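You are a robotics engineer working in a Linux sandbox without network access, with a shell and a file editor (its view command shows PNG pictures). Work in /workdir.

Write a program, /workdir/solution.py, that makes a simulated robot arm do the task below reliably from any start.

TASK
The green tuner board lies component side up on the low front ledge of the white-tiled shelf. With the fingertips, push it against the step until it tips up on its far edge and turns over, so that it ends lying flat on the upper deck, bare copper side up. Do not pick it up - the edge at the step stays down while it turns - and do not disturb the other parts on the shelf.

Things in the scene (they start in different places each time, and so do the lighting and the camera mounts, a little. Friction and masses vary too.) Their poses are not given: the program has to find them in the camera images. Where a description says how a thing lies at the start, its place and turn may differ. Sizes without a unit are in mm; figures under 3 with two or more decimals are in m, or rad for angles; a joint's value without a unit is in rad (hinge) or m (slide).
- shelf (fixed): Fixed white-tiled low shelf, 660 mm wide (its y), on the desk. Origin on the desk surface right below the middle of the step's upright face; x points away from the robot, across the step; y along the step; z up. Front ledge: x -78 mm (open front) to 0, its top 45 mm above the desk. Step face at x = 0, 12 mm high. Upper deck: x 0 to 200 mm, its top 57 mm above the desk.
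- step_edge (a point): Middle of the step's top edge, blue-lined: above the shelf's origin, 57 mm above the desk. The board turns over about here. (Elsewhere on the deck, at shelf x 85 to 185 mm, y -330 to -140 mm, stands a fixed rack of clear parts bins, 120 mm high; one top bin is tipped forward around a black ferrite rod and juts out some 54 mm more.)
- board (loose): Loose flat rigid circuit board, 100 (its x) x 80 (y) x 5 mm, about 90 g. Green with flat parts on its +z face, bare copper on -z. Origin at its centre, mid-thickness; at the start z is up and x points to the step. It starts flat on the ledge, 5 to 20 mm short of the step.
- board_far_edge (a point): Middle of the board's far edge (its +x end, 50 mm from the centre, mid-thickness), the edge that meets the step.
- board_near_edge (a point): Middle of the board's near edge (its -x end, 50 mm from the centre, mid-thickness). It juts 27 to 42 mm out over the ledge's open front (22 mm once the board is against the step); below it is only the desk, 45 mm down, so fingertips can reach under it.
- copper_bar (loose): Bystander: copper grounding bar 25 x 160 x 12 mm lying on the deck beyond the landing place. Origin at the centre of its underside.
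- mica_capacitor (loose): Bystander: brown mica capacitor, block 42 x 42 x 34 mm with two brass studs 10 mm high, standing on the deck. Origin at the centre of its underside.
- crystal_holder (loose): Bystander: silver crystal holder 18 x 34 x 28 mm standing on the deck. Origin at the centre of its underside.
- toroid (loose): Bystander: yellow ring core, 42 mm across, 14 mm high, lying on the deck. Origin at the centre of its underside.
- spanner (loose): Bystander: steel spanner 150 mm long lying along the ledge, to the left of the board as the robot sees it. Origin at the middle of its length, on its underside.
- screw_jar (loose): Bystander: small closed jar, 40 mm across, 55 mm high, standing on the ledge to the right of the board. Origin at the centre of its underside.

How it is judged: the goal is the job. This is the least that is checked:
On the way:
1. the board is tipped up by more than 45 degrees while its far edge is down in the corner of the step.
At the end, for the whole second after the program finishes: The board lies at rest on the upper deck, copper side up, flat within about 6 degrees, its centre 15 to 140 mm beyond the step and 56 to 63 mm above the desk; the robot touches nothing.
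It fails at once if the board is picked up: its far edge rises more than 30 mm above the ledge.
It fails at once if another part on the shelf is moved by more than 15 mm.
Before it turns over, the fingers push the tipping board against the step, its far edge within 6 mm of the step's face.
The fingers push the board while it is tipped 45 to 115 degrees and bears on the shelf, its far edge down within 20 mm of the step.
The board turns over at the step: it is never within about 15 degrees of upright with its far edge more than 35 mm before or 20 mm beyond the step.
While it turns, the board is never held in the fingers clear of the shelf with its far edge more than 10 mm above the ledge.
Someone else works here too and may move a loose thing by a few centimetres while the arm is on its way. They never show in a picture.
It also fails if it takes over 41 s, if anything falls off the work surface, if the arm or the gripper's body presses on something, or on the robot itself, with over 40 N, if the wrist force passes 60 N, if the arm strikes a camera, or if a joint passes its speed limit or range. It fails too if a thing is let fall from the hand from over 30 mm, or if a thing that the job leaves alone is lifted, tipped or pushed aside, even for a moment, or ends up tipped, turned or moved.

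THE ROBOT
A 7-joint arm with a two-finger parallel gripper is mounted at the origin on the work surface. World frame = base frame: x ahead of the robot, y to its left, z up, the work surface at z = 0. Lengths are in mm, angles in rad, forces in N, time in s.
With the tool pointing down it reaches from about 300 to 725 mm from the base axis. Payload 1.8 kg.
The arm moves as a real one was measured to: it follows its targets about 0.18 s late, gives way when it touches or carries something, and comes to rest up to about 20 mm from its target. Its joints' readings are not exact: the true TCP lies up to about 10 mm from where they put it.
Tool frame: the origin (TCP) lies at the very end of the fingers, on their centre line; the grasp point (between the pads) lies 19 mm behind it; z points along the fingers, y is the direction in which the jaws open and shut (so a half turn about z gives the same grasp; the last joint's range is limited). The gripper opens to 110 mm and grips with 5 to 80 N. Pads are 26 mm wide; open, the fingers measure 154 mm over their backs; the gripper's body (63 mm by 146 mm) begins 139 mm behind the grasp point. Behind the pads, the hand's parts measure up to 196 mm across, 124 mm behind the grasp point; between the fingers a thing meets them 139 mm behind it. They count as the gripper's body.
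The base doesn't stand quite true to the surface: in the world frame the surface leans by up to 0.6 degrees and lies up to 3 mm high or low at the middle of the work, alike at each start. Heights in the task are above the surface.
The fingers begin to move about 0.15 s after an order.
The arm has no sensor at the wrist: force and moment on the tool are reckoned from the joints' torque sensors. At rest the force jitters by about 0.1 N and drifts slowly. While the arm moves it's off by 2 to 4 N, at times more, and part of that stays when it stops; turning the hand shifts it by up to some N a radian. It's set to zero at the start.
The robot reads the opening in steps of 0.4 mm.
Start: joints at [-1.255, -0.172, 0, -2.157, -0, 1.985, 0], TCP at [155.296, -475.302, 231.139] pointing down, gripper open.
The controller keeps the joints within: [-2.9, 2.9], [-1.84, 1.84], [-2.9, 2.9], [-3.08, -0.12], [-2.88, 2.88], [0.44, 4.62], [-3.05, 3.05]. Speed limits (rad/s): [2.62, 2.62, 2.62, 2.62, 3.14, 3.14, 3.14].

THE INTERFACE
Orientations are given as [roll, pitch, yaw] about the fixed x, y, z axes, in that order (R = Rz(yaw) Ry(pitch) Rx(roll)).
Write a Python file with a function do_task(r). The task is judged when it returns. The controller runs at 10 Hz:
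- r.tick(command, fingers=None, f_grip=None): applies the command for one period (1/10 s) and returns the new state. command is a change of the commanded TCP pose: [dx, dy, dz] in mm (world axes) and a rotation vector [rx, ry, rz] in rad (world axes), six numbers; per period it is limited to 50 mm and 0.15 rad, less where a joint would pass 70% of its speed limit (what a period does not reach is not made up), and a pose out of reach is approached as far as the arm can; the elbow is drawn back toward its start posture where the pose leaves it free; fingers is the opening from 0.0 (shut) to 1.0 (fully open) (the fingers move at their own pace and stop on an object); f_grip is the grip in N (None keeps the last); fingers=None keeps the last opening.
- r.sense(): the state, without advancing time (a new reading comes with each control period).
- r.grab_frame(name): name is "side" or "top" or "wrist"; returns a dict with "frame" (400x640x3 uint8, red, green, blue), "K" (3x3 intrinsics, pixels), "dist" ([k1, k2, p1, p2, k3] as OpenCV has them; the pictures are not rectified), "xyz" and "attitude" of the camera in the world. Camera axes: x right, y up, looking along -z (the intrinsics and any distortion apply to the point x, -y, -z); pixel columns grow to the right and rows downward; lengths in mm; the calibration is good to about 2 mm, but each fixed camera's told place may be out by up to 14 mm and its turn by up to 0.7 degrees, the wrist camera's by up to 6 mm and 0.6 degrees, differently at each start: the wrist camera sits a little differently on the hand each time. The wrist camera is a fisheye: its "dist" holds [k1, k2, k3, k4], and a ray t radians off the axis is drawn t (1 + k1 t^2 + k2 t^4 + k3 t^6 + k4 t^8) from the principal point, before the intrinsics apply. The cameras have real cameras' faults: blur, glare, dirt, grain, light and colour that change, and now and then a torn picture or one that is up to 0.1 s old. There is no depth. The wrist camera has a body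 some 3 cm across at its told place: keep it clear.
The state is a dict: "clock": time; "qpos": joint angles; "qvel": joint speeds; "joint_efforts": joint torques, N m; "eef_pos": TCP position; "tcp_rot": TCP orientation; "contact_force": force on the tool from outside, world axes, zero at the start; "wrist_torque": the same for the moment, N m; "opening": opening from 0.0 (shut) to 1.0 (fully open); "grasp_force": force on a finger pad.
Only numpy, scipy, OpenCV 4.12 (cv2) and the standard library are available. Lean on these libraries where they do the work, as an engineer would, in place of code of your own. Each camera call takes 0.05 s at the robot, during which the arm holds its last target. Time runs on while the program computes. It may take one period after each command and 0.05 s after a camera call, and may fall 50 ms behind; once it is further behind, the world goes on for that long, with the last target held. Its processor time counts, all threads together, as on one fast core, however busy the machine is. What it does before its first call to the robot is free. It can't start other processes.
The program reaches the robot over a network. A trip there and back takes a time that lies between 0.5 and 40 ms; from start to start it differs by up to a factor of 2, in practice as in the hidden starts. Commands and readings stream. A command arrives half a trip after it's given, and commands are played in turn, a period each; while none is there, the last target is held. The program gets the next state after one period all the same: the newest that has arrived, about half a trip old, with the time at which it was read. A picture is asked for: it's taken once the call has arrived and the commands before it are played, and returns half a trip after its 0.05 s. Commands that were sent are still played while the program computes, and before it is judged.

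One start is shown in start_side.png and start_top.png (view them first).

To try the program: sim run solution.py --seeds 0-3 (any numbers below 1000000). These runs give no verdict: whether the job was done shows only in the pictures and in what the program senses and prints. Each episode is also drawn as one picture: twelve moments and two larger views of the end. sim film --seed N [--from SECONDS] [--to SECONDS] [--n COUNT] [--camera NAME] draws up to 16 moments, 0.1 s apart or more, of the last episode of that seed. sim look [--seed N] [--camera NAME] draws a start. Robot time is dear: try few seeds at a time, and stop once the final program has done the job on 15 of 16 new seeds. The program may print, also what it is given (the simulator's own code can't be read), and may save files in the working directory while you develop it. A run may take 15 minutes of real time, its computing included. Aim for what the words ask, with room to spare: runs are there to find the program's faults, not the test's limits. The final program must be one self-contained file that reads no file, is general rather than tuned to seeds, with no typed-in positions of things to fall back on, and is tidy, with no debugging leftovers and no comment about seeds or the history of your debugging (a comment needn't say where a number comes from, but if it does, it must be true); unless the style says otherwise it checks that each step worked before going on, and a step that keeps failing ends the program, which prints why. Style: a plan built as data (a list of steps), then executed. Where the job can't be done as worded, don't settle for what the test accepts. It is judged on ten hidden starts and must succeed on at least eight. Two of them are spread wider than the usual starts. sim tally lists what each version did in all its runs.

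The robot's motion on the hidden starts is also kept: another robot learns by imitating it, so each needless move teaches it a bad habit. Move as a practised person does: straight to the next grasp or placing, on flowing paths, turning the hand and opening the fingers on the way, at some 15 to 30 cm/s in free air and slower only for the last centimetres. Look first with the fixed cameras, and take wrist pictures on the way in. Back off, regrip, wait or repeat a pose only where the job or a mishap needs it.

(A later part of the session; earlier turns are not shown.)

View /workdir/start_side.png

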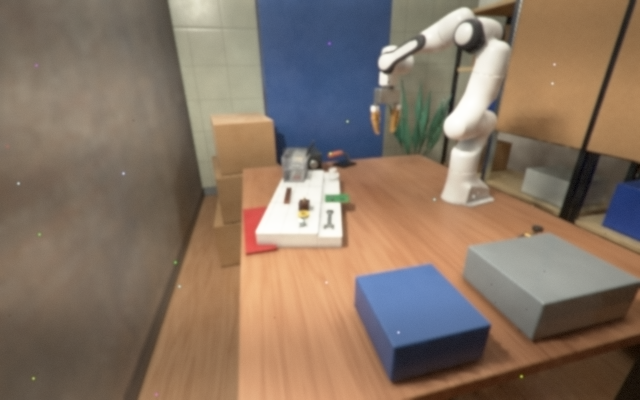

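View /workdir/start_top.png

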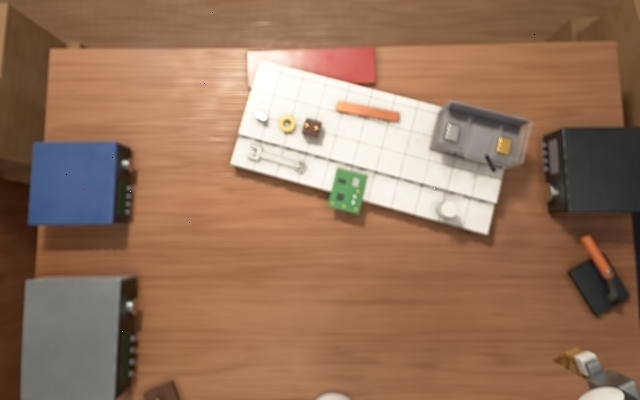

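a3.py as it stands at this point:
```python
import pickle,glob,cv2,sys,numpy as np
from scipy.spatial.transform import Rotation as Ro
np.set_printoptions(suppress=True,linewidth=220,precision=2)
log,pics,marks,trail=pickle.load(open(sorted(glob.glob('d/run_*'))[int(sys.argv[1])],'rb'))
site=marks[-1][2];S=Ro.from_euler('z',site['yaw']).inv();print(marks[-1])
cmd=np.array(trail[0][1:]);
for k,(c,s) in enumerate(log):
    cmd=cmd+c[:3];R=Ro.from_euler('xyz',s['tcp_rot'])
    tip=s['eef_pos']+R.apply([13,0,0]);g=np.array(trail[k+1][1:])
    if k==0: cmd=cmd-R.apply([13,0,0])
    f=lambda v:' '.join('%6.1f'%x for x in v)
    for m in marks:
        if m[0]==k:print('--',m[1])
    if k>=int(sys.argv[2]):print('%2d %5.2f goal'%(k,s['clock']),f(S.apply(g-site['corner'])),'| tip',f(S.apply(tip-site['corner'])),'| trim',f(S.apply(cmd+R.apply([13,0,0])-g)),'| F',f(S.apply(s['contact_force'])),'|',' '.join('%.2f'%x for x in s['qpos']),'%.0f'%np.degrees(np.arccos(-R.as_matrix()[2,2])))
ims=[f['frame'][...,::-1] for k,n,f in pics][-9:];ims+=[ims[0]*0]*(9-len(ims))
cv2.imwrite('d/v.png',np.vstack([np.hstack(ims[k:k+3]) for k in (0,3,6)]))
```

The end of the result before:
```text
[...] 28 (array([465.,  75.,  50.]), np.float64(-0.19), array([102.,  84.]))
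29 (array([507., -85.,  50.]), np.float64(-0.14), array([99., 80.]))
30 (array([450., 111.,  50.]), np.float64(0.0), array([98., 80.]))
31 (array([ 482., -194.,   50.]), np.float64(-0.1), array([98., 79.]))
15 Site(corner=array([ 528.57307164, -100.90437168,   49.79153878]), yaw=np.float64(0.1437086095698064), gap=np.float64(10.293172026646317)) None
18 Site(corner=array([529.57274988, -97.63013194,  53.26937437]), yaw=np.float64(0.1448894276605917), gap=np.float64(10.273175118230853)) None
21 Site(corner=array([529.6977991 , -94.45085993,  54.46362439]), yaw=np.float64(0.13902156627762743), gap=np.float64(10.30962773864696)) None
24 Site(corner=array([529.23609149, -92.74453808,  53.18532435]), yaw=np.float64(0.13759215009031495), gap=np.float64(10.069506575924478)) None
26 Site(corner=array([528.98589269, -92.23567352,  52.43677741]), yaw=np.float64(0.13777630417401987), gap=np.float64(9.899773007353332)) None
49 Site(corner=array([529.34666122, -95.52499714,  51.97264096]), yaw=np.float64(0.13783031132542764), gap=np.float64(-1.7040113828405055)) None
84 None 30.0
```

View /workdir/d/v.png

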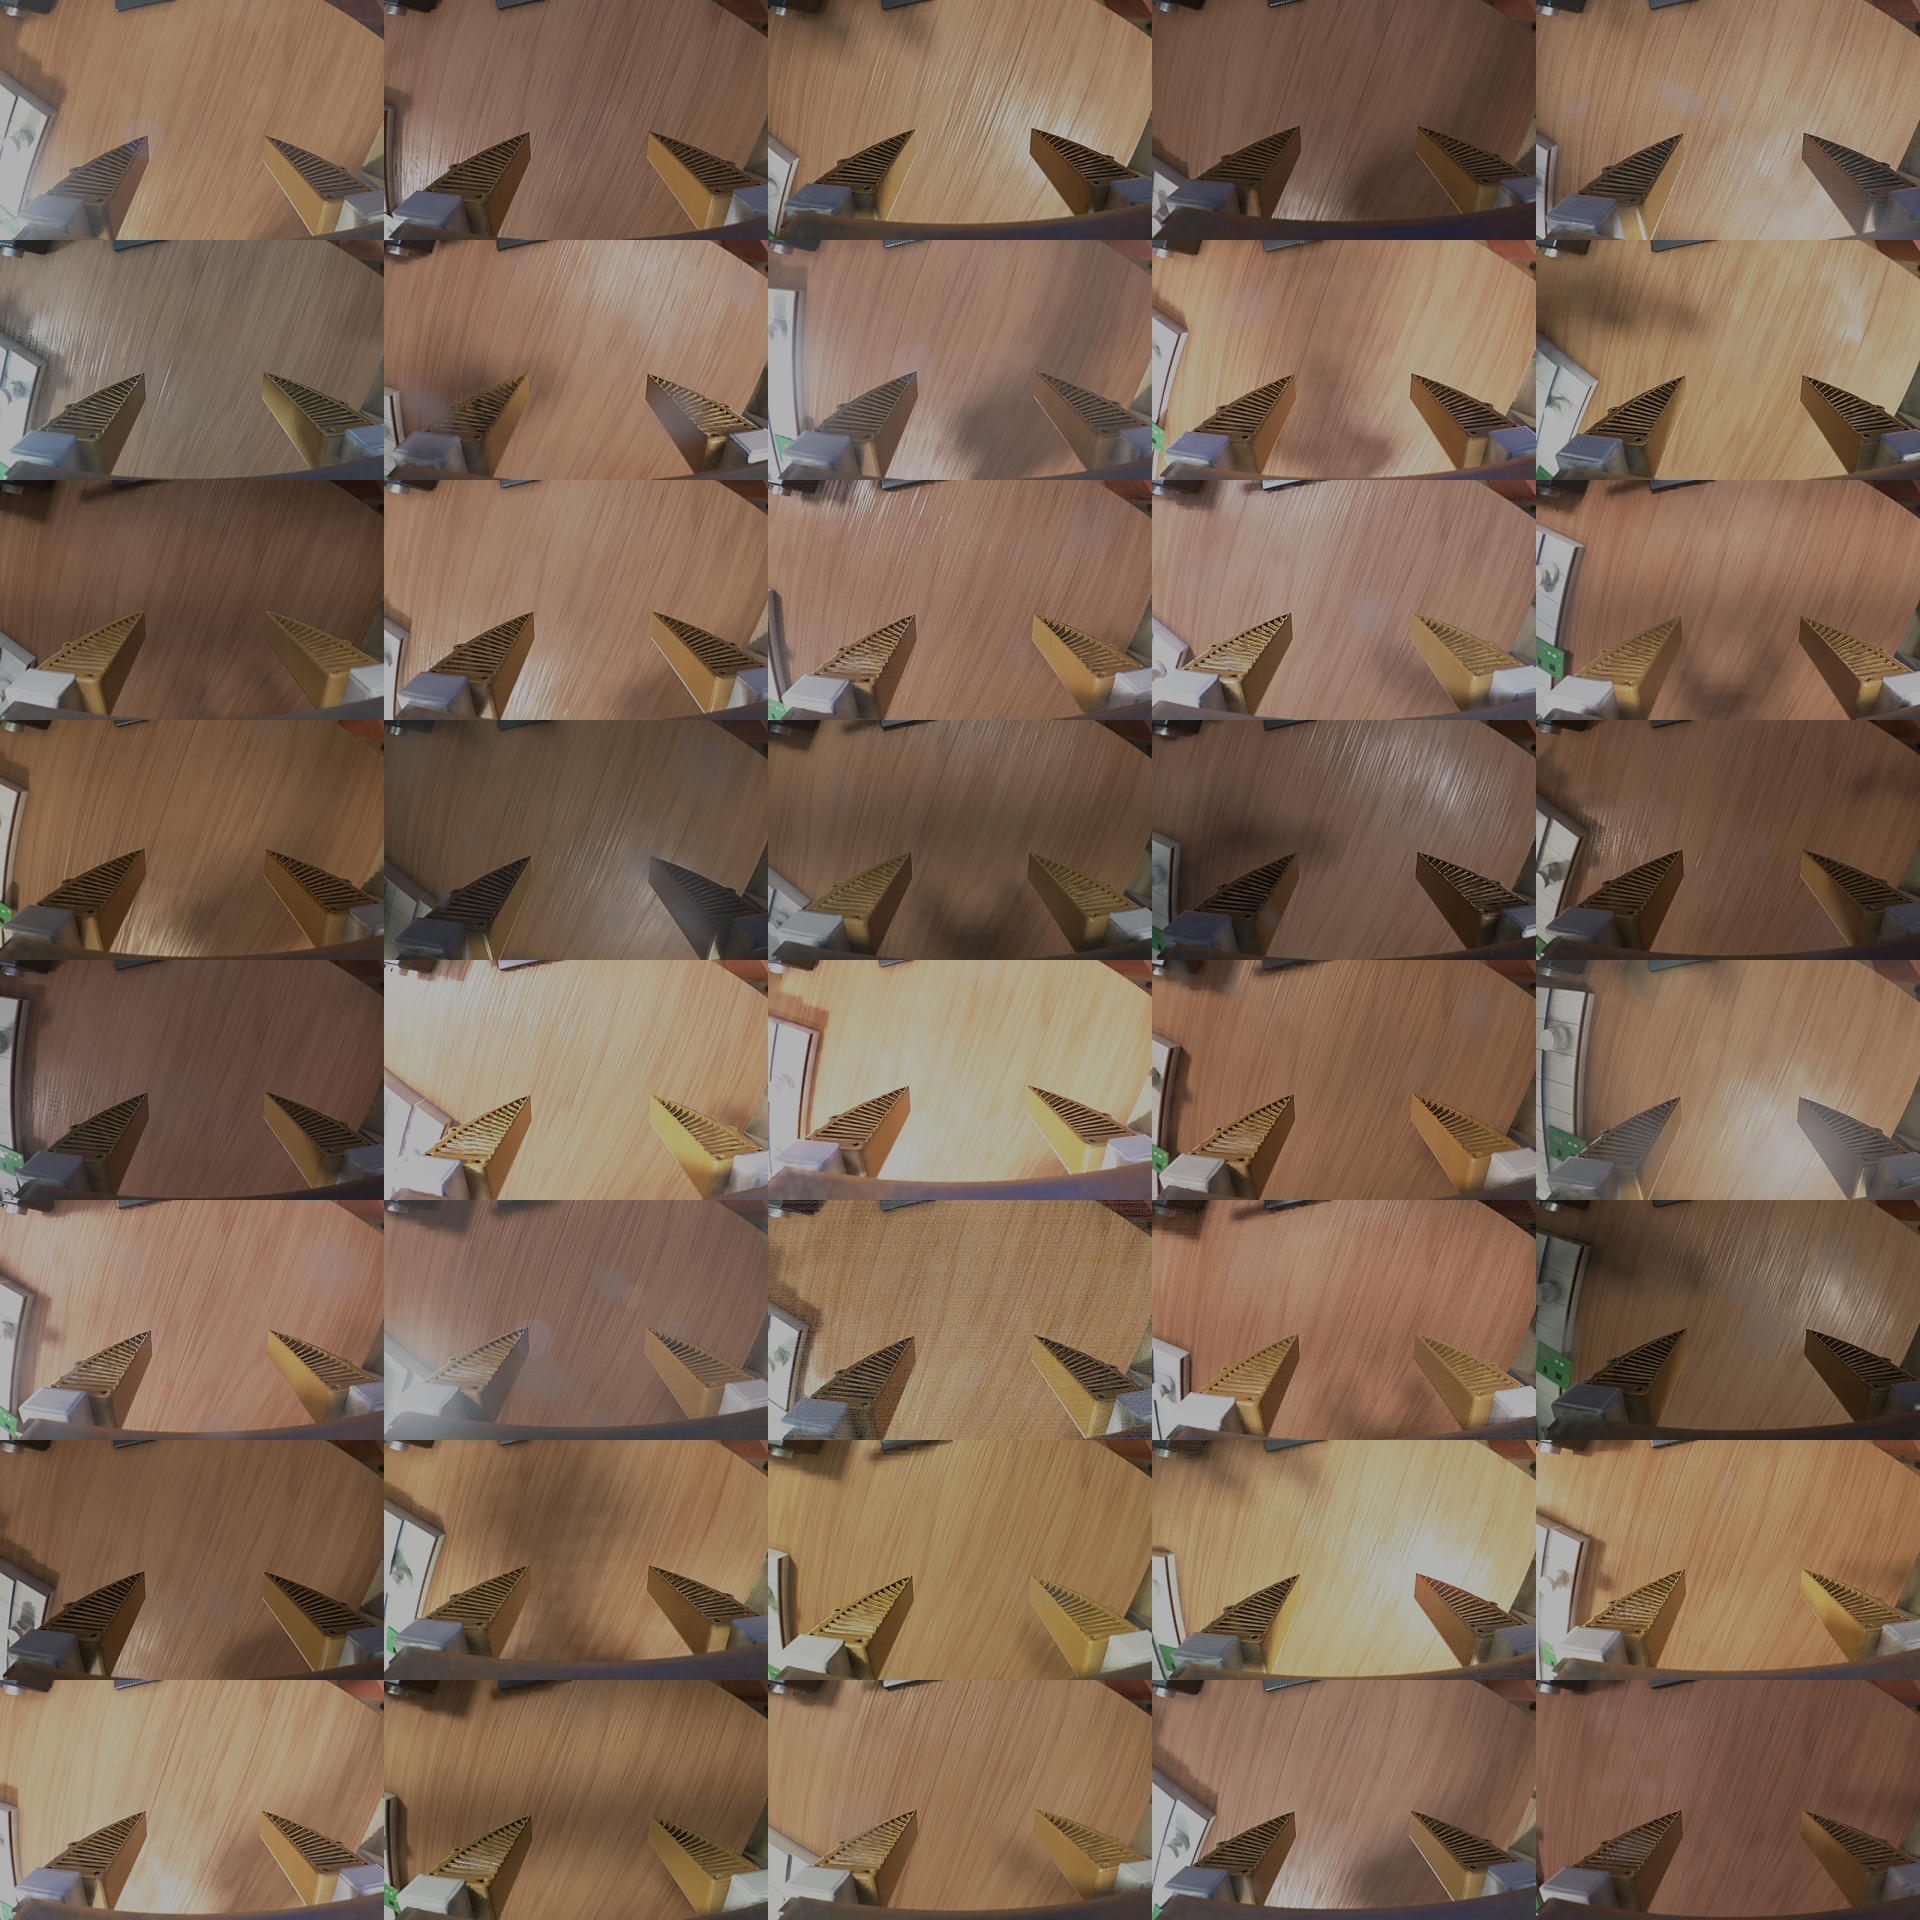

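```bash
cd /workdir; cat solution.py wrap.py > dev.py; for s in 11 18 24 29; do sim run dev.py --seeds $s; done
cat > a4.py <<'E'
import pickle,glob,cv2,sys,numpy as np
rows=[]
for p in sorted(glob.glob('d/run_*'))[-int(sys.argv[1]):]:
    log,pics,marks,trail=pickle.load(open(p,'rb'))
    ims=[cv2.resize(f['frame'][...,::-1],(480,300),interpolation=cv2.INTER_AREA) for k,n,f in pics if n=='wrist']
    rows.append(np.hstack([ims[0]]+ims[-3:]))
    q=np.array([s['qpos'] for c,s in log]);print('q4min %.2f'%q[:,3].min(),'q5 %.2f %.2f'%(q[:,4].min(),q[:,4].max()),'q3 %.2f %.2f'%(q[:,2].min(),q[:,2].max()),'t %.1f'%log[-1][1]['clock'])
cv2.imwrite('d/v.png',np.vstack(rows))
E
python3 a3.py -3 14;python3 a4.py 4
```

View /workdir/d/v.png

```text
seed 11: ran (9.47 s)
  peaks (forces smoothed over 0.04 s; joint_speed as a share of its limit): {'wrist_N': 6.49, 'joint_speed': 0.23}
  printed:
    coarse [533.  49.  50.] -0.32
    2.45 tip [-155.8 -160.8  149.4] (array([519.7,  51.7,  49.9]), -0.286, 16.2)
    2.83 tip [-141.6  -87.5  127.3] (array([519.1,  54.4,  51.1]), -0.287, 16.1)
    3.22 tip [-133.2  -32.8   83.4] (array([518.4,  56.7,  51. ]), -0.289, 15.8)
    3.61 tip [-129.8   -7.    32.3] (array([517.9,  58.4,  50.9]), -0.289, 15.5)
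    5.49 tip [-88.6   1.  -25.5] (array([534.7,  55.6,  50. ]), -0.29, -1.3)
    The board lies copper side up, its centre 24 mm beyond the step.
seed 11 drawn, picture: /workdir/pics/film_9_11.png
1 run
seed 18: ran (9.47 s)
  peaks (forces smoothed over 0.04 s; joint_speed as a share of its limit): {'wrist_N': 6.44, 'joint_speed': 0.3}
  printed:
    coarse [456. 127.  50.] -0.23
    2.48 tip [-153.2 -167.   152.1] (array([455.8, 114. ,  59.4]), -0.262, 7.3)
    2.88 tip [-133.2  -86.4  119.2] (array([453.9, 117.2,  61. ]), -0.264, 7.1)
    3.27 tip [-121.   -29.7   80. ] (array([451.7, 120.6,  59.9]), -0.265, 6.8)
    3.66 tip [-118.1   -5.7   36.1] (array([451. , 122.1,  58.6]), -0.264, 6.7)
    5.35 tip [-90.7  -0.3 -22.9] (array([459.2, 122.4,  53.5]), -0.262, 0.7)
    The board lies copper side up, its centre 26 mm beyond the step.
seed 18 drawn, picture: /workdir/pics/film_10_18.png
1 run
seed 24: ran (8.93 s)
  peaks (forces smoothed over 0.04 s; joint_speed as a share of its limit): {'wrist_N': 12.03, 'joint_speed': 0.25}
  printed:
    coarse [452. -82.  50.] -0.09
    1.77 tip [-191.2 -135.5  157.5] None
    2.15 tip [-158.   -71.   128.4] None
    2.53 tip [-136.2  -20.6   85.8] (array([474.2, -95.3,  54.2]), -0.013, 12.3)
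    2.91 tip [-143.2    6.8   36.6] (array([474.4, -93.5,  54.4]), -0.013, 12.6)
    3.09 tip [-137.2    3.8   19.7] (array([474.3, -93.5,  53. ]), -0.017, 12.7)
    3.27 tip [-135.6    4.5   12.6] (array([474.2, -93.2,  53.7]), -0.014, 12.7)
    5.06 tip [-96.9  -2.4 -29.2] (array([487.3, -95.9,  52. ]), -0.016, 0.4)
    The board lies copper side up, its centre 33 mm beyond the step.
seed 24 drawn, picture: /workdir/pics/film_11_24.png
1 run
seed 29: ran (8.97 s)
  peaks (forces smoothed over 0.04 s; joint_speed as a share of its limit): {'wrist_N': 5.88, 'joint_speed': 0.22}
  printed:
    coarse [500. -59.  50.] -0.17
    1.97 tip [-184.3 -136.6  152. ] (array([506.1, -64.9,  58.4]), -0.139, 15.8)
    2.35 tip [-168.1  -64.7  118.2] (array([506. , -62.4,  58.5]), -0.142, 16.1)
    2.73 tip [-142.   -21.5   78.9] (array([505.9, -60.7,  57.5]), -0.145, 16.1)
    3.01 tip [-132.6   -8.    40.2] (array([505.8, -59.9,  56.9]), -0.145, 15.8)
    4.99 tip [-89.2  -2.9 -25. ] (array([522.7, -65.1,  56.2]), -0.145, -1.5)
    The board lies copper side up, its centre 25 mm beyond the step.
seed 29 drawn, picture: /workdir/pics/film_12_29.png
1 run
(49, 'turn_over', {'corner': array([510.73, 104.59,  54.88]), 'yaw': np.float64(-0.2638422674309553), 'gap': 0.0})
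-- approach
14  1.57 goal -152.9 -330.1  164.0 | tip -160.5 -388.3  171.3 | trim  -11.4    3.0   -0.0 | F   -0.4   -1.6   -1.1 | -0.94 -0.76 0.19 -2.65 0.13 1.91 0.10 1
15  1.68 goal -150.5 -304.3  161.6 | tip -159.1 -363.2  168.6 | trim  -11.1    1.6   -0.6 | F    0.5   -2.3    0.8 | -0.89 -0.79 0.20 -2.67 0.15 1.90 0.11 1
16  1.77 goal -148.0 -278.6  158.9 | tip -157.0 -338.4  165.7 | trim  -10.6    0.4   -0.9 | F    0.7   -1.3    0.2 | -0.83 -0.82 0.22 -2.69 0.16 1.89 0.11 1
17  1.88 goal -145.6 -252.9  155.7 | tip -154.3 -313.7  162.8 | trim  -10.0   -0.6   -1.0 | F   -0.1   -0.5   -0.0 | -0.78 -0.83 0.24 -2.70 0.18 1.89 0.12 1
18  1.98 goal -143.1 -227.3  152.0 | tip -151.5 -288.7  159.7 | trim   -9.4   -1.4   -1.1 | F    0.9   -2.0    0.2 | -0.72 -0.84 0.26 -2.71 0.20 1.89 0.13 0
19  2.08 goal -140.7 -201.8  147.6 | tip -149.9 -263.1  156.4 | trim   -8.9   -2.0   -1.1 | F    0.1   -2.1   -0.7 | -0.66 -0.85 0.28 -2.72 0.21 1.89 0.13 0
20  2.17 goal -138.3 -176.4  142.6 | tip -149.8 -237.1  153.1 | trim   -8.2   -2.6   -1.2 | F    1.0   -1.6    0.0 | -0.60 -0.85 0.30 -2.72 0.23 1.89 0.14 0
21  2.27 goal -135.9 -151.1  136.8 | tip -150.1 -211.4  150.0 | trim   -7.0   -3.2   -1.3 | F    0.7   -3.0    0.3 | -0.54 -0.85 0.32 -2.73 0.25 1.89 0.15 0
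22  2.38 goal -133.5 -126.2  129.9 | tip -147.7 -186.6  146.6 | trim   -5.2   -3.8   -1.5 | F    0.8   -2.1    1.3 | -0.48 -0.85 0.34 -2.74 0.26 1.92 0.15 1
23  2.48 goal -131.1 -101.6  121.7 | tip -144.1 -162.3  142.2 | trim   -3.5   -4.2   -1.8 | F    1.0   -2.8    0.7 | -0.42 -0.85 0.35 -2.75 0.28 1.96 0.16 2
24  2.67 goal -127.6  -81.2  113.2 | tip -137.7 -117.2  129.5 | trim   -1.9   -3.6   -2.1 | F    0.2   -0.3    0.5 | -0.30 -0.83 0.38 -2.79 0.32 2.06 0.16 5
25  2.77 goal -124.6  -60.5  102.4 | tip -137.5 -105.4  124.0 | trim   -0.8   -3.0   -3.1 | F    0.9   -2.3    1.4 | -0.27 -0.82 0.39 -2.80 0.33 2.10 0.17 6
26  2.88 goal -122.1  -41.7   89.5 | tip -131.2  -91.8  118.7 | trim    0.5   -1.1   -4.0 | F    1.0   -4.1    0.9 | -0.24 -0.81 0.40 -2.82 0.35 2.16 0.17 8
27  3.07 goal -120.8  -26.1   75.5 | tip -122.6  -56.4   99.4 | trim    0.9    0.5   -4.2 | F    1.2   -1.1   -1.1 | -0.16 -0.77 0.44 -2.87 0.41 2.32 0.17 12
28  3.17 goal -119.8  -15.0   60.8 | tip -123.9  -45.4   89.1 | trim    0.8    1.4   -4.7 | F    1.5   -2.3    0.0 | -0.14 -0.74 0.45 -2.89 0.43 2.37 0.18 12
29  3.27 goal -119.1   -8.2   46.3 | tip -120.6  -33.7   80.3 | trim    1.1    2.8   -5.0 | F    1.4   -2.1    0.2 | -0.12 -0.71 0.47 -2.90 0.46 2.45 0.19 14
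30  3.46 goal -119.4   -4.4   33.3 | tip -119.2  -15.9   55.9 | trim    1.0    3.6   -4.9 | F    1.7   -1.1   -0.7 | -0.09 -0.62 0.52 -2.93 0.50 2.58 0.21 15
31  3.56 goal -119.6   -3.1   22.6 | tip -120.7  -11.8   44.9 | trim    0.9    4.3   -5.2 | F    0.8   -1.9   -0.1 | -0.08 -0.58 0.53 -2.93 0.51 2.62 0.21 15
32  3.66 goal -119.8   -2.9   19.9 | tip -119.2   -8.3   36.1 | trim    1.2    5.2   -5.5 | F    0.7   -2.4    1.2 | -0.08 -0.54 0.54 -2.93 0.52 2.66 0.21 15
-- push_to_step
33  3.85 goal -120.4   -2.4   13.0 | tip -119.9   -4.3   19.6 | trim    1.2    5.8   -5.5 | F    1.0   -2.2    0.0 | -0.08 -0.47 0.56 -2.93 0.53 2.73 0.21 14
34  3.95 goal -120.9   -1.9    6.0 | tip -120.7   -3.7   14.4 | trim    1.3    6.0   -5.2 | F    0.5   -1.7    0.4 | -0.08 -0.45 0.56 -2.93 0.53 2.74 0.21 14
35  4.05 goal -121.4   -1.4   -1.0 | tip -120.1   -2.3   11.1 | trim    1.4    6.2   -4.3 | F    1.1   -1.7    0.0 | -0.08 -0.43 0.56 -2.93 0.53 2.76 0.21 14
36  4.15 goal -121.7   -1.0   -8.0 | tip -119.6   -0.7    7.1 | trim    1.4    6.2   -3.6 | F    1.2   -1.8    0.2 | -0.08 -0.41 0.57 -2.93 0.54 2.79 0.21 14
37  4.25 goal -121.5   -0.5  -14.9 | tip -119.7    0.3    1.7 | trim    1.1    5.9   -3.1 | F    0.3   -3.0    0.4 | -0.08 -0.39 0.58 -2.94 0.54 2.82 0.21 15
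38  4.35 goal -118.7   -0.1  -21.0 | tip -120.0    0.8   -4.4 | trim    0.8    5.5   -2.9 | F    0.7   -2.1    0.7 | -0.08 -0.36 0.58 -2.94 0.55 2.84 0.21 15
39  4.45 goal -111.8   -0.0  -22.0 | tip -120.2    1.3  -10.8 | trim    0.5    5.1   -2.9 | F    0.8   -1.5   -0.4 | -0.08 -0.33 0.59 -2.94 0.55 2.87 0.21 15
40  4.55 goal -111.1    0.0  -22.0 | tip -120.0    2.0  -16.8 | trim    0.3    4.7   -3.1 | F    0.0   -1.7   -0.6 | -0.09 -0.31 0.59 -2.94 0.55 2.90 0.21 15
41  4.65 goal -106.1    0.0  -22.0 | tip -119.5    0.9  -22.0 | trim    0.3    4.2   -3.4 | F    1.2   -1.3   -0.9 | -0.09 -0.28 0.59 -2.94 0.55 2.92 0.21 15
42  4.75 goal -101.1    0.0  -22.0 | tip -118.7   -0.4  -25.0 | trim    0.3    3.9   -3.3 | F   -0.2   -2.4   -0.7 | -0.10 -0.27 0.59 -2.94 0.54 2.93 0.21 14
43  4.85 goal  -96.1    0.0  -22.0 | tip -115.4   -1.1  -25.5 | trim    0.3    4.0   -2.7 | F   -0.2   -2.2   -0.5 | -0.11 -0.26 0.59 -2.93 0.53 2.94 0.21 14
44  4.95 goal  -91.1    0.0  -22.0 | tip -110.3   -1.5  -24.6 | trim    0.3    4.3   -2.0 | F    0.5   -2.9   -0.9 | -0.13 -0.25 0.60 -2.92 0.51 2.94 0.21 14
45  5.05 goal  -87.5   -0.0  -22.0 | tip -104.5   -1.7  -23.2 | trim    0.3    4.6   -1.4 | F    0.4   -2.9   -0.9 | -0.14 -0.24 0.60 -2.91 0.49 2.94 0.22 14
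46  5.15 goal  -87.5   -0.0  -22.0 | tip  -99.3   -1.7  -22.3 | trim    0.3    4.6   -1.4 | F   -0.2   -3.5   -0.5 | -0.16 -0.23 0.60 -2.90 0.47 2.94 0.23 15
47  5.25 goal  -87.5   -0.0  -22.0 | tip  -95.6   -1.3  -22.1 | trim    0.3    4.6   -1.4 | F    1.3   -3.0   -0.2 | -0.17 -0.23 0.60 -2.89 0.45 2.94 0.24 15
48  5.35 goal  -87.5   -0.0  -22.0 | tip  -95.0   -0.3  -22.9 | trim    0.3    4.6   -1.4 | F    1.8   -3.5   -0.2 | -0.17 -0.22 0.60 -2.89 0.45 2.94 0.24 14
-- turn_over
49  5.55 goal  -88.0    0.0  -17.0 | tip  -95.1    1.0  -23.5 | trim    0.3    4.6   -1.6 | F    2.0   -3.5   -0.4 | -0.17 -0.21 0.60 -2.88 0.44 2.94 0.25 14
50  5.65 goal  -88.1   -0.0   -8.5 | tip  -94.9    1.1  -23.3 | trim    0.3    4.4   -1.4 | F    1.1   -3.6   -0.9 | -0.17 -0.21 0.60 -2.88 0.43 2.94 0.25 14
51  5.75 goal  -87.4    0.0   -0.1 | tip  -94.5    1.1  -23.1 | trim    0.3    4.2   -0.9 | F   -0.7   -3.0   -1.5 | -0.17 -0.21 0.60 -2.88 0.43 2.94 0.25 14
52  5.85 goal  -85.9   -0.0    8.3 | tip  -94.6    1.1  -22.0 | trim    0.4    4.0    0.2 | F   -1.2   -2.9   -2.0 | -0.16 -0.22 0.59 -2.88 0.43 2.93 0.25 14
53  5.95 goal  -83.6   -0.0   16.5 | tip  -94.6    1.1  -18.1 | trim    0.8    3.7    1.7 | F   -2.5   -3.5   -2.1 | -0.15 -0.23 0.57 -2.88 0.43 2.90 0.25 14
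54  6.05 goal  -80.5   -0.0   24.4 | tip  -94.3    1.0  -11.2 | trim    1.7    3.5    3.2 | F   -2.9   -3.2   -1.9 | -0.14 -0.26 0.56 -2.87 0.43 2.87 0.25 14
55  6.15 goal  -76.6   -0.0   31.9 | tip  -93.1    0.9   -2.1 | trim    3.0    3.3    4.8 | F   -3.5   -3.3   -0.4 | -0.14 -0.29 0.54 -2.86 0.43 2.82 0.25 14
56  6.25 goal  -71.9   -0.0   39.0 | tip  -90.7    0.7    8.2 | trim    4.6    3.2    6.3 | F   -4.7   -2.4   -0.7 | -0.13 -0.32 0.53 -2.85 0.41 2.78 0.25 13
57  6.35 goal  -66.5    0.0   45.6 | tip  -86.7    0.7   19.2 | trim    6.3    3.1    8.0 | F   -5.7   -2.5    1.5 | -0.13 -0.34 0.51 -2.84 0.40 2.75 0.26 14
58  6.45 goal  -60.4    0.0   51.5 | tip  -78.6    1.2   31.4 | trim    7.9    2.9    9.7 | F   -0.4   -1.9    0.3 | -0.13 -0.36 0.50 -2.82 0.38 2.72 0.27 14
59  6.55 goal  -53.8   -0.0   56.8 | tip  -66.9    2.1   44.2 | trim    8.7    2.6   10.7 | F    0.4   -2.2    0.4 | -0.13 -0.37 0.48 -2.80 0.35 2.71 0.27 15
60  6.65 goal  -46.5    0.0   61.3 | tip  -56.5    2.2   54.6 | trim    8.2    2.2   10.5 | F    1.5   -1.9   -0.6 | -0.13 -0.37 0.46 -2.77 0.33 2.69 0.28 16
61  6.75 goal  -38.9   -0.0   65.0 | tip  -48.1    1.2   63.3 | trim    6.7    1.8    9.5 | F    0.7   -2.1   -0.3 | -0.13 -0.37 0.44 -2.75 0.30 2.67 0.28 16
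62  6.85 goal  -30.9    0.0   67.7 | tip  -41.0   -0.1   70.1 | trim    5.1    1.6    7.9 | F   -0.1   -1.1   -0.3 | -0.13 -0.37 0.42 -2.73 0.28 2.66 0.29 16
63  6.95 goal  -22.6   -0.0   69.6 | tip  -34.8   -1.3   74.6 | trim    3.4    1.6    6.3 | F    0.2   -1.9   -0.2 | -0.13 -0.36 0.41 -2.72 0.26 2.65 0.30 16
64  7.05 goal  -14.1   -0.0   70.4 | tip  -28.6   -2.2   77.0 | trim    1.8    1.9    4.8 | F    0.3   -1.4    0.1 | -0.13 -0.35 0.40 -2.70 0.24 2.65 0.30 16
65  7.15 goal   -5.6   -0.0   70.3 | tip  -22.7   -2.9   77.7 | trim    0.6    2.3    3.2 | F   -0.3   -0.9    0.7 | -0.13 -0.33 0.39 -2.69 0.22 2.65 0.31 16
66  7.25 goal    2.8   -0.0   69.1 | tip  -17.0   -3.3   77.1 | trim   -0.2    2.9    1.5 | F   -0.0   -2.4    0.8 | -0.13 -0.31 0.38 -2.67 0.20 2.65 0.32 16
67  7.35 goal   11.0    0.0   66.8 | tip  -11.2   -3.5   75.6 | trim   -0.5    3.6    0.1 | F    0.4   -2.5    0.5 | -0.13 -0.29 0.37 -2.65 0.18 2.65 0.33 16
68  7.45 goal   17.9   -0.0   64.0 | tip   -5.4   -3.5   73.2 | trim   -0.2    4.3   -1.1 | F    0.3   -1.7   -0.4 | -0.13 -0.26 0.36 -2.63 0.16 2.65 0.34 16
69  7.55 goal   20.4   -0.0   62.8 | tip    0.5   -3.6   69.9 | trim    0.6    5.0   -1.9 | F    1.2   -2.1   -1.1 | -0.13 -0.24 0.35 -2.61 0.14 2.65 0.35 15
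70  7.65 goal   20.4   -0.0   62.8 | tip    6.0   -3.4   66.0 | trim    0.6    5.0   -1.9 | F    0.5   -1.5    0.5 | -0.12 -0.21 0.34 -2.59 0.12 2.65 0.36 15
71  7.75 goal   20.4   -0.0   62.8 | tip   10.5   -2.5   62.3 | trim    0.7    5.0   -2.0 | F    2.0   -2.2    0.6 | -0.12 -0.18 0.33 -2.58 0.11 2.65 0.36 14
72  7.85 goal   20.4   -0.0   62.8 | tip   12.7   -1.5   59.4 | trim    0.7    5.0   -2.1 | F    1.3   -1.8    0.3 | -0.11 -0.17 0.32 -2.57 0.10 2.66 0.37 14
73  7.95 goal   20.4   -0.0   62.8 | tip   13.3   -0.7   58.0 | trim    0.7    5.0   -2.1 | F    0.8   -2.2    0.7 | -0.10 -0.16 0.31 -2.56 0.09 2.66 0.37 14
74  8.05 goal   20.4   -0.0   62.8 | tip   13.3   -0.1   58.0 | trim    0.7    5.0   -2.1 | F    0.2   -2.3    0.8 | -0.09 -0.16 0.30 -2.56 0.09 2.66 0.37 14
q4min -2.81 q5 -0.03 0.33 q3 -0.00 0.46 t 8.1
q4min -2.94 q5 -0.00 0.55 q3 0.00 0.60 t 8.1
q4min -2.98 q5 -0.00 0.28 q3 -0.00 0.30 t 7.5
q4min -2.87 q5 -0.00 0.26 q3 0.00 0.34 t 7.6
```

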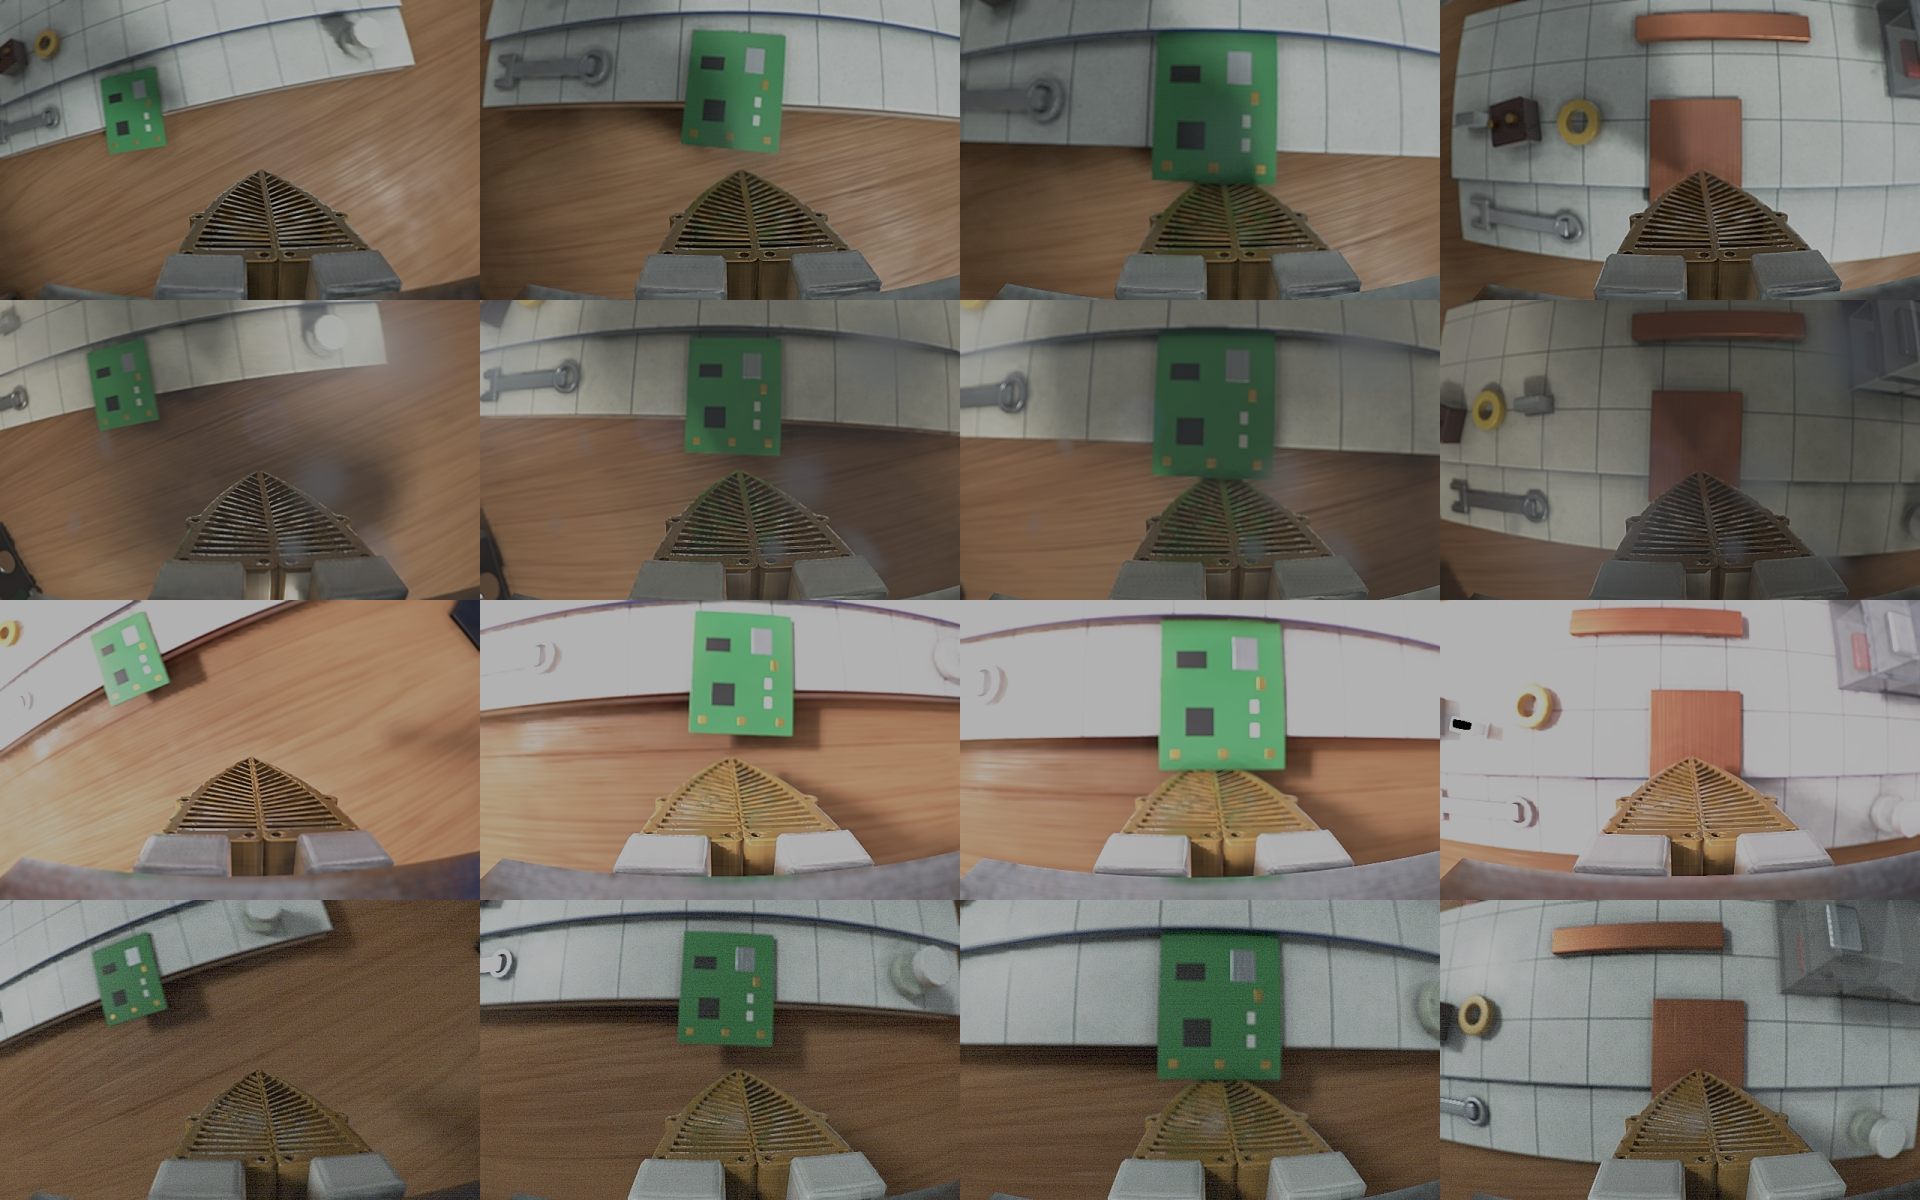

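```bash
cd /workdir; python3 a3.py -2 22 | cut -c1-130; python3 a3.py -4 44 | cut -c1-130
```

```text
(45, 'turn_over', {'corner': array([533.13, -94.29,  48.66]), 'yaw': np.float64(-0.014195218060368844), 'gap': 0.0})
-- approach
22  2.53 goal -144.8   13.5   41.9 | tip -156.8   -3.9   82.2 | trim    0.8   -1.2   -0.9 | F   -0.8   -0.9    0.9 | -0.46 -0.68 0
23  2.71 goal -134.9    8.2   30.2 | tip -150.3    6.0   56.9 | trim    1.7   -0.7   -1.7 | F    0.8    0.2   -1.7 | -0.44 -0.61 0
24  2.81 goal -129.2    4.4   20.7 | tip -147.8    7.7   45.3 | trim    2.5    0.0   -2.4 | F   -2.0    0.1   -0.8 | -0.43 -0.57 0
25  2.91 goal -125.9    1.9   19.7 | tip -139.8    4.9   37.2 | trim    3.3    1.0   -3.2 | F   -1.3   -1.1    0.0 | -0.43 -0.53 0
26  3.09 goal -123.9    0.7   20.1 | tip -133.6    2.7   20.4 | trim    3.7    2.0   -3.8 | F    0.3    0.0   -1.6 | -0.43 -0.44 0
27  3.27 goal -122.6    0.3   20.3 | tip -131.7    4.2   13.2 | trim    4.8    2.2   -3.9 | F   -1.2   -1.0   -0.6 | -0.43 -0.40 0
-- push_to_step
28  3.46 goal -122.3    0.3   13.3 | tip -127.5    4.6   14.9 | trim    6.2    1.6   -2.5 | F   -0.9   -1.1   -0.4 | -0.43 -0.40 0
29  3.56 goal -122.0    0.2    6.3 | tip -125.9    4.4   15.7 | trim    7.1    0.8   -1.5 | F   -1.4   -1.1   -0.6 | -0.43 -0.40 0
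30  3.66 goal -121.6    0.2   -0.7 | tip -124.3    3.8   14.4 | trim    7.8    0.0   -0.7 | F   -1.7   -0.9   -0.0 | -0.43 -0.39 0
31  3.76 goal -121.1    0.1   -7.7 | tip -122.8    3.1   10.7 | trim    8.1   -0.6   -0.6 | F   -1.6   -0.6    0.3 | -0.43 -0.37 0
32  3.86 goal -120.1    0.1  -14.6 | tip -121.8    2.5    4.8 | trim    8.3   -1.2   -0.7 | F   -0.6   -1.0    0.4 | -0.43 -0.34 0
33  3.96 goal -117.0    0.0  -20.7 | tip -121.1    2.1   -2.2 | trim    8.3   -1.6   -1.1 | F   -0.1   -1.1   -0.2 | -0.43 -0.31 0
34  4.06 goal -110.2    0.0  -22.0 | tip -120.5    1.9   -9.7 | trim    8.2   -2.1   -1.6 | F   -0.4   -1.2   -0.3 | -0.43 -0.28 0
35  4.16 goal -108.8   -0.0  -22.0 | tip -118.8    1.8  -16.4 | trim    8.2   -2.4   -1.9 | F   -1.9   -2.0   -0.7 | -0.43 -0.24 0
36  4.26 goal -103.8   -0.0  -22.0 | tip -115.2    1.7  -20.9 | trim    8.2   -2.7   -2.2 | F   -1.3   -1.1    0.7 | -0.44 -0.22 0
37  4.36 goal  -98.8   -0.0  -22.0 | tip -111.0    1.3  -23.1 | trim    8.2   -3.0   -2.3 | F   -1.3   -1.6   -0.1 | -0.44 -0.19 0
38  4.46 goal  -93.8   -0.0  -22.0 | tip -106.3    0.4  -23.6 | trim    8.2   -3.2   -2.1 | F   -1.5   -1.7   -0.4 | -0.45 -0.18 0
39  4.56 goal  -88.8   -0.0  -22.0 | tip -101.3   -0.7  -23.3 | trim    8.2   -3.2   -1.8 | F   -1.5   -1.7   -1.7 | -0.46 -0.17 0
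40  4.66 goal  -83.8   -0.0  -22.0 | tip  -96.2   -1.8  -22.8 | trim    8.2   -3.0   -1.5 | F   -2.3   -1.5   -1.0 | -0.47 -0.15 0
41  4.76 goal  -78.8   -0.0  -22.0 | tip  -94.4   -2.5  -24.2 | trim    8.2   -2.6   -1.4 | F   -4.1   -1.1   -0.6 | -0.47 -0.14 0
42  4.86 goal  -78.5   -0.0  -22.0 | tip  -93.7   -2.7  -26.2 | trim    8.2   -2.1   -1.0 | F   -6.2   -1.5    1.7 | -0.48 -0.13 0
43  4.96 goal  -78.5   -0.0  -22.0 | tip  -93.3   -2.7  -28.0 | trim    8.2   -2.1   -1.1 | F   -7.6   -1.7    2.8 | -0.48 -0.12 0
44  5.06 goal  -78.5   -0.0  -22.0 | tip  -93.1   -2.4  -29.2 | trim    8.2   -2.2   -1.1 | F   -8.3   -1.8    3.0 | -0.48 -0.12 0
-- turn_over
45  5.24 goal  -79.2   -0.0  -17.1 | tip  -93.0   -2.3  -29.5 | trim    8.8   -1.7   -0.2 | F   -8.7   -0.9    2.8 | -0.48 -0.12 0
46  5.34 goal  -79.8    0.0   -8.6 | tip  -92.9   -2.4  -29.5 | trim    9.3   -1.2    1.1 | F   -8.8   -0.0    2.6 | -0.48 -0.12 0
47  5.44 goal  -79.5    0.0   -0.1 | tip  -93.0   -2.3  -29.3 | trim   10.0   -0.8    2.6 | F   -7.8   -0.2   -0.9 | -0.48 -0.12 0
48  5.54 goal  -78.3   -0.0    8.3 | tip  -93.2   -2.3  -27.6 | trim   10.8   -0.3    4.1 | F   -8.4   -1.4   -2.1 | -0.47 -0.12 0
49  5.64 goal  -76.2   -0.0   16.5 | tip  -93.4   -2.3  -22.9 | trim   11.8    0.1    5.6 | F   -9.5   -1.8   -1.6 | -0.46 -0.14 0
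50  5.74 goal  -73.2   -0.0   24.5 | tip  -93.1   -2.3  -15.1 | trim   13.2    0.6    7.2 | F  -10.1   -2.4   -0.0 | -0.46 -0.16 0
51  5.84 goal  -69.4    0.0   32.1 | tip  -91.5   -2.4   -4.9 | trim   14.8    1.0    8.7 | F  -12.2   -1.7    0.2 | -0.45 -0.19 0
52  5.94 goal  -64.7    0.0   39.2 | tip  -88.2   -2.4    6.9 | trim   16.4    1.5   10.3 | F  -12.7   -2.7    2.5 | -0.44 -0.22 0
53  6.04 goal  -59.3    0.0   45.7 | tip  -77.0   -2.5   22.3 | trim   18.0    2.0   12.2 | F   -4.5   -2.2   -0.2 | -0.43 -0.24 0
54  6.14 goal  -53.1    0.0   51.5 | tip  -58.9   -0.9   39.6 | trim   19.0    2.5   13.8 | F   -0.5   -2.8   -0.2 | -0.42 -0.25 0
55  6.24 goal  -46.3   -0.0   56.7 | tip  -45.4    1.3   52.6 | trim   17.4    2.8   13.1 | F   -1.1   -1.3    0.2 | -0.42 -0.25 0
56  6.34 goal  -39.0    0.0   60.9 | tip  -36.9    2.4   61.9 | trim   15.8    2.5   11.6 | F   -0.9   -1.9   -0.6 | -0.41 -0.25 0
57  6.44 goal  -31.2    0.0   64.3 | tip  -31.3    2.5   68.5 | trim   14.2    2.1   10.0 | F   -2.0   -1.3   -1.4 | -0.40 -0.25 0
58  6.54 goal  -23.1    0.0   66.8 | tip  -26.7    2.0   72.8 | trim   12.6    1.6    8.4 | F   -1.0   -1.5    0.0 | -0.40 -0.25 0
59  6.64 goal  -14.7   -0.0   68.2 | tip  -21.9    1.5   75.4 | trim   11.0    1.3    6.8 | F   -1.4   -1.6   -0.3 | -0.40 -0.24 0
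60  6.74 goal   -6.2   -0.0   68.6 | tip  -16.1    1.1   76.7 | trim    9.4    1.0    5.3 | F   -1.1   -1.0   -0.6 | -0.39 -0.23 0
61  6.84 goal    2.3   -0.0   68.0 | tip   -9.7    0.8   76.9 | trim    7.8    0.8    3.7 | F   -1.1   -1.7   -0.9 | -0.39 -0.21 0
62  6.94 goal   10.6   -0.0   66.3 | tip   -3.2    0.7   75.9 | trim    6.2    0.6    2.0 | F   -0.0   -1.4   -0.0 | -0.38 -0.19 0
63  7.04 goal   17.7    0.0   63.9 | tip    2.9    0.7   73.8 | trim    4.7    0.5    0.5 | F   -1.6   -1.0    0.5 | -0.38 -0.16 0
64  7.14 goal   20.4   -0.0   62.8 | tip    8.5    0.9   70.5 | trim    3.8    0.3   -0.6 | F   -0.9   -1.2   -0.5 | -0.37 -0.14 0
65  7.24 goal   20.4   -0.0   62.8 | tip   13.0    1.1   66.4 | trim    3.8    0.3   -0.7 | F    0.1   -1.4   -0.0 | -0.37 -0.11 0
66  7.34 goal   20.4   -0.0   62.8 | tip   15.7    1.3   62.4 | trim    3.8    0.3   -0.8 | F    0.2   -1.4   -0.8 | -0.36 -0.09 0
67  7.44 goal   20.4   -0.0   62.8 | tip   17.0    1.2   59.8 | trim    3.8    0.3   -0.8 | F   -0.6   -0.8   -0.5 | -0.36 -0.08 0
68  7.54 goal   20.4   -0.0   62.8 | tip   17.6    1.0   59.0 | trim    3.8    0.3   -0.8 | F   -0.9   -1.5   -0.5 | -0.35 -0.08 0
(50, 'turn_over', {'corner': array([586.62,  36.43,  46.03]), 'yaw': np.float64(-0.2888813760614516), 'gap': 0.0})
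-- approach
-- push_to_step
44  4.99 goal  -96.1    0.0  -22.0 | tip -107.8   -1.7  -21.3 | trim    5.6    5.7   -1.0 | F   -0.3    0.1    0.5 | -0.22 -0.05 0
45  5.09 goal  -91.1    0.0  -22.0 | tip -102.7   -1.4  -21.0 | trim    5.4    6.0   -1.1 | F   -1.1   -0.8    0.6 | -0.21 -0.03 0
46  5.19 goal  -88.1    0.0  -22.0 | tip  -97.6   -0.7  -20.9 | trim    5.2    6.3   -1.3 | F   -0.3   -0.6    0.6 | -0.20 -0.02 0
47  5.29 goal  -88.1    0.0  -22.0 | tip  -94.6    0.1  -22.0 | trim    5.2    6.3   -1.3 | F   -2.7   -0.4    0.8 | -0.20 -0.01 0
48  5.39 goal  -88.1    0.0  -22.0 | tip  -94.2    0.7  -24.1 | trim    5.2    6.3   -1.3 | F   -3.7   -0.4    2.0 | -0.18 -0.00 0
49  5.49 goal  -88.1    0.0  -22.0 | tip  -94.0    1.0  -25.5 | trim    5.2    6.3   -1.3 | F   -3.1   -1.1    1.7 | -0.17 0.00 0.
-- turn_over
50  5.67 goal  -88.6    0.0  -17.0 | tip  -93.9    1.1  -26.1 | trim    5.2    6.1   -0.9 | F   -2.6   -1.1    1.5 | -0.16 0.01 0.
51  5.78 goal  -88.7    0.0   -8.5 | tip  -93.8    1.2  -26.1 | trim    5.1    5.9   -0.2 | F   -3.1   -1.6    1.7 | -0.15 0.01 0.
52  5.88 goal  -88.0   -0.0   -0.1 | tip  -93.8    1.2  -26.0 | trim    5.1    5.6    0.8 | F   -2.7   -1.8    0.3 | -0.14 0.01 0.
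53  5.97 goal  -86.5    0.0    8.3 | tip  -93.8    1.4  -24.3 | trim    5.3    5.3    2.3 | F   -2.9   -1.1    0.0 | -0.13 0.00 0.
54  6.08 goal  -84.1   -0.0   16.5 | tip  -93.9    1.6  -19.3 | trim    5.7    4.9    3.9 | F   -4.6   -1.0   -0.6 | -0.12 -0.01 0
55  6.17 goal  -81.0    0.0   24.4 | tip  -93.3    1.4  -11.1 | trim    6.7    4.6    5.4 | F   -5.1   -0.7    0.3 | -0.11 -0.04 0
56  6.28 goal  -77.1   -0.0   31.9 | tip  -91.6    1.3   -0.6 | trim    7.9    4.3    7.0 | F   -6.4   -1.3    1.9 | -0.10 -0.06 0
57  6.38 goal  -72.4   -0.0   39.0 | tip  -88.1    1.2   11.3 | trim    9.2    4.0    8.6 | F   -4.9   -0.7    1.1 | -0.09 -0.09 0
58  6.47 goal  -67.0    0.0   45.6 | tip  -79.3    2.0   25.3 | trim   10.2    3.8   10.4 | F   -1.6    0.1    0.2 | -0.08 -0.11 0
59  6.58 goal  -60.9   -0.0   51.5 | tip  -68.1    2.4   38.9 | trim   10.2    3.3   11.2 | F   -0.4   -0.2    0.6 | -0.08 -0.12 0
60  6.67 goal  -54.3    0.0   56.8 | tip  -58.5    2.0   49.4 | trim    8.9    2.8   10.6 | F   -0.5   -0.3   -0.0 | -0.08 -0.12 0
61  6.78 goal  -47.1    0.0   61.3 | tip  -51.1    1.4   57.0 | trim    7.3    2.6    9.2 | F   -0.1   -0.1   -0.2 | -0.07 -0.12 0
62  6.88 goal  -39.4    0.0   65.0 | tip  -45.7    1.0   62.9 | trim    5.6    2.6    7.6 | F   -0.0    0.8   -0.2 | -0.07 -0.12 0
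63  6.97 goal  -31.4    0.0   67.8 | tip  -41.3    0.8   67.8 | trim    3.9    2.6    6.0 | F   -0.2    0.7    0.2 | -0.07 -0.12 0
64  7.08 goal  -23.1   -0.0   69.7 | tip  -37.1    0.9   71.9 | trim    2.3    2.5    4.4 | F   -0.6    0.6    0.7 | -0.06 -0.12 0
65  7.17 goal  -14.7   -0.0   70.5 | tip  -32.2    1.3   74.7 | trim    1.1    2.3    2.8 | F   -1.4   -0.4    1.2 | -0.06 -0.12 0
66  7.28 goal   -6.2    0.0   70.4 | tip  -26.4    1.5   76.0 | trim    0.4    2.0    1.2 | F   -0.7    0.3    1.0 | -0.06 -0.10 0
67  7.38 goal    2.3   -0.0   69.2 | tip  -19.6    1.4   75.8 | trim    0.2    1.7   -0.2 | F    0.1   -0.5    1.0 | -0.06 -0.09 0
68  7.47 goal   10.5    0.0   67.0 | tip  -12.4    1.1   74.4 | trim    0.4    1.4   -1.4 | F    0.4   -0.4    1.3 | -0.06 -0.06 0
69  7.58 goal   17.6   -0.0   64.2 | tip   -4.8    0.5   71.8 | trim    0.8    1.2   -2.2 | F    0.1   -1.0    0.7 | -0.06 -0.04 0
70  7.67 goal   20.4    0.0   62.8 | tip    2.8   -0.1   68.4 | trim    1.4    1.1   -2.6 | F   -0.3    0.4    1.0 | -0.06 -0.01 0
71  7.78 goal   20.4    0.0   62.8 | tip    9.6   -0.5   64.4 | trim    1.4    1.1   -2.6 | F    0.7   -1.1    0.7 | -0.05 0.01 0.
72  7.88 goal   20.4    0.0   62.8 | tip   14.5   -0.6   60.6 | trim    1.4    1.1   -2.7 | F    0.8    0.6   -0.0 | -0.05 0.03 0.
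73  7.97 goal   20.4    0.0   62.8 | tip   16.9   -0.2   58.1 | trim    1.4    1.1   -2.7 | F    0.1   -0.4    0.6 | -0.05 0.05 0.
74  8.07 goal   20.4    0.0   62.8 | tip   17.7    0.5   57.2 | trim    1.4    1.1   -2.7 | F    0.1   -0.2    0.7 | -0.05 0.05 0.
```

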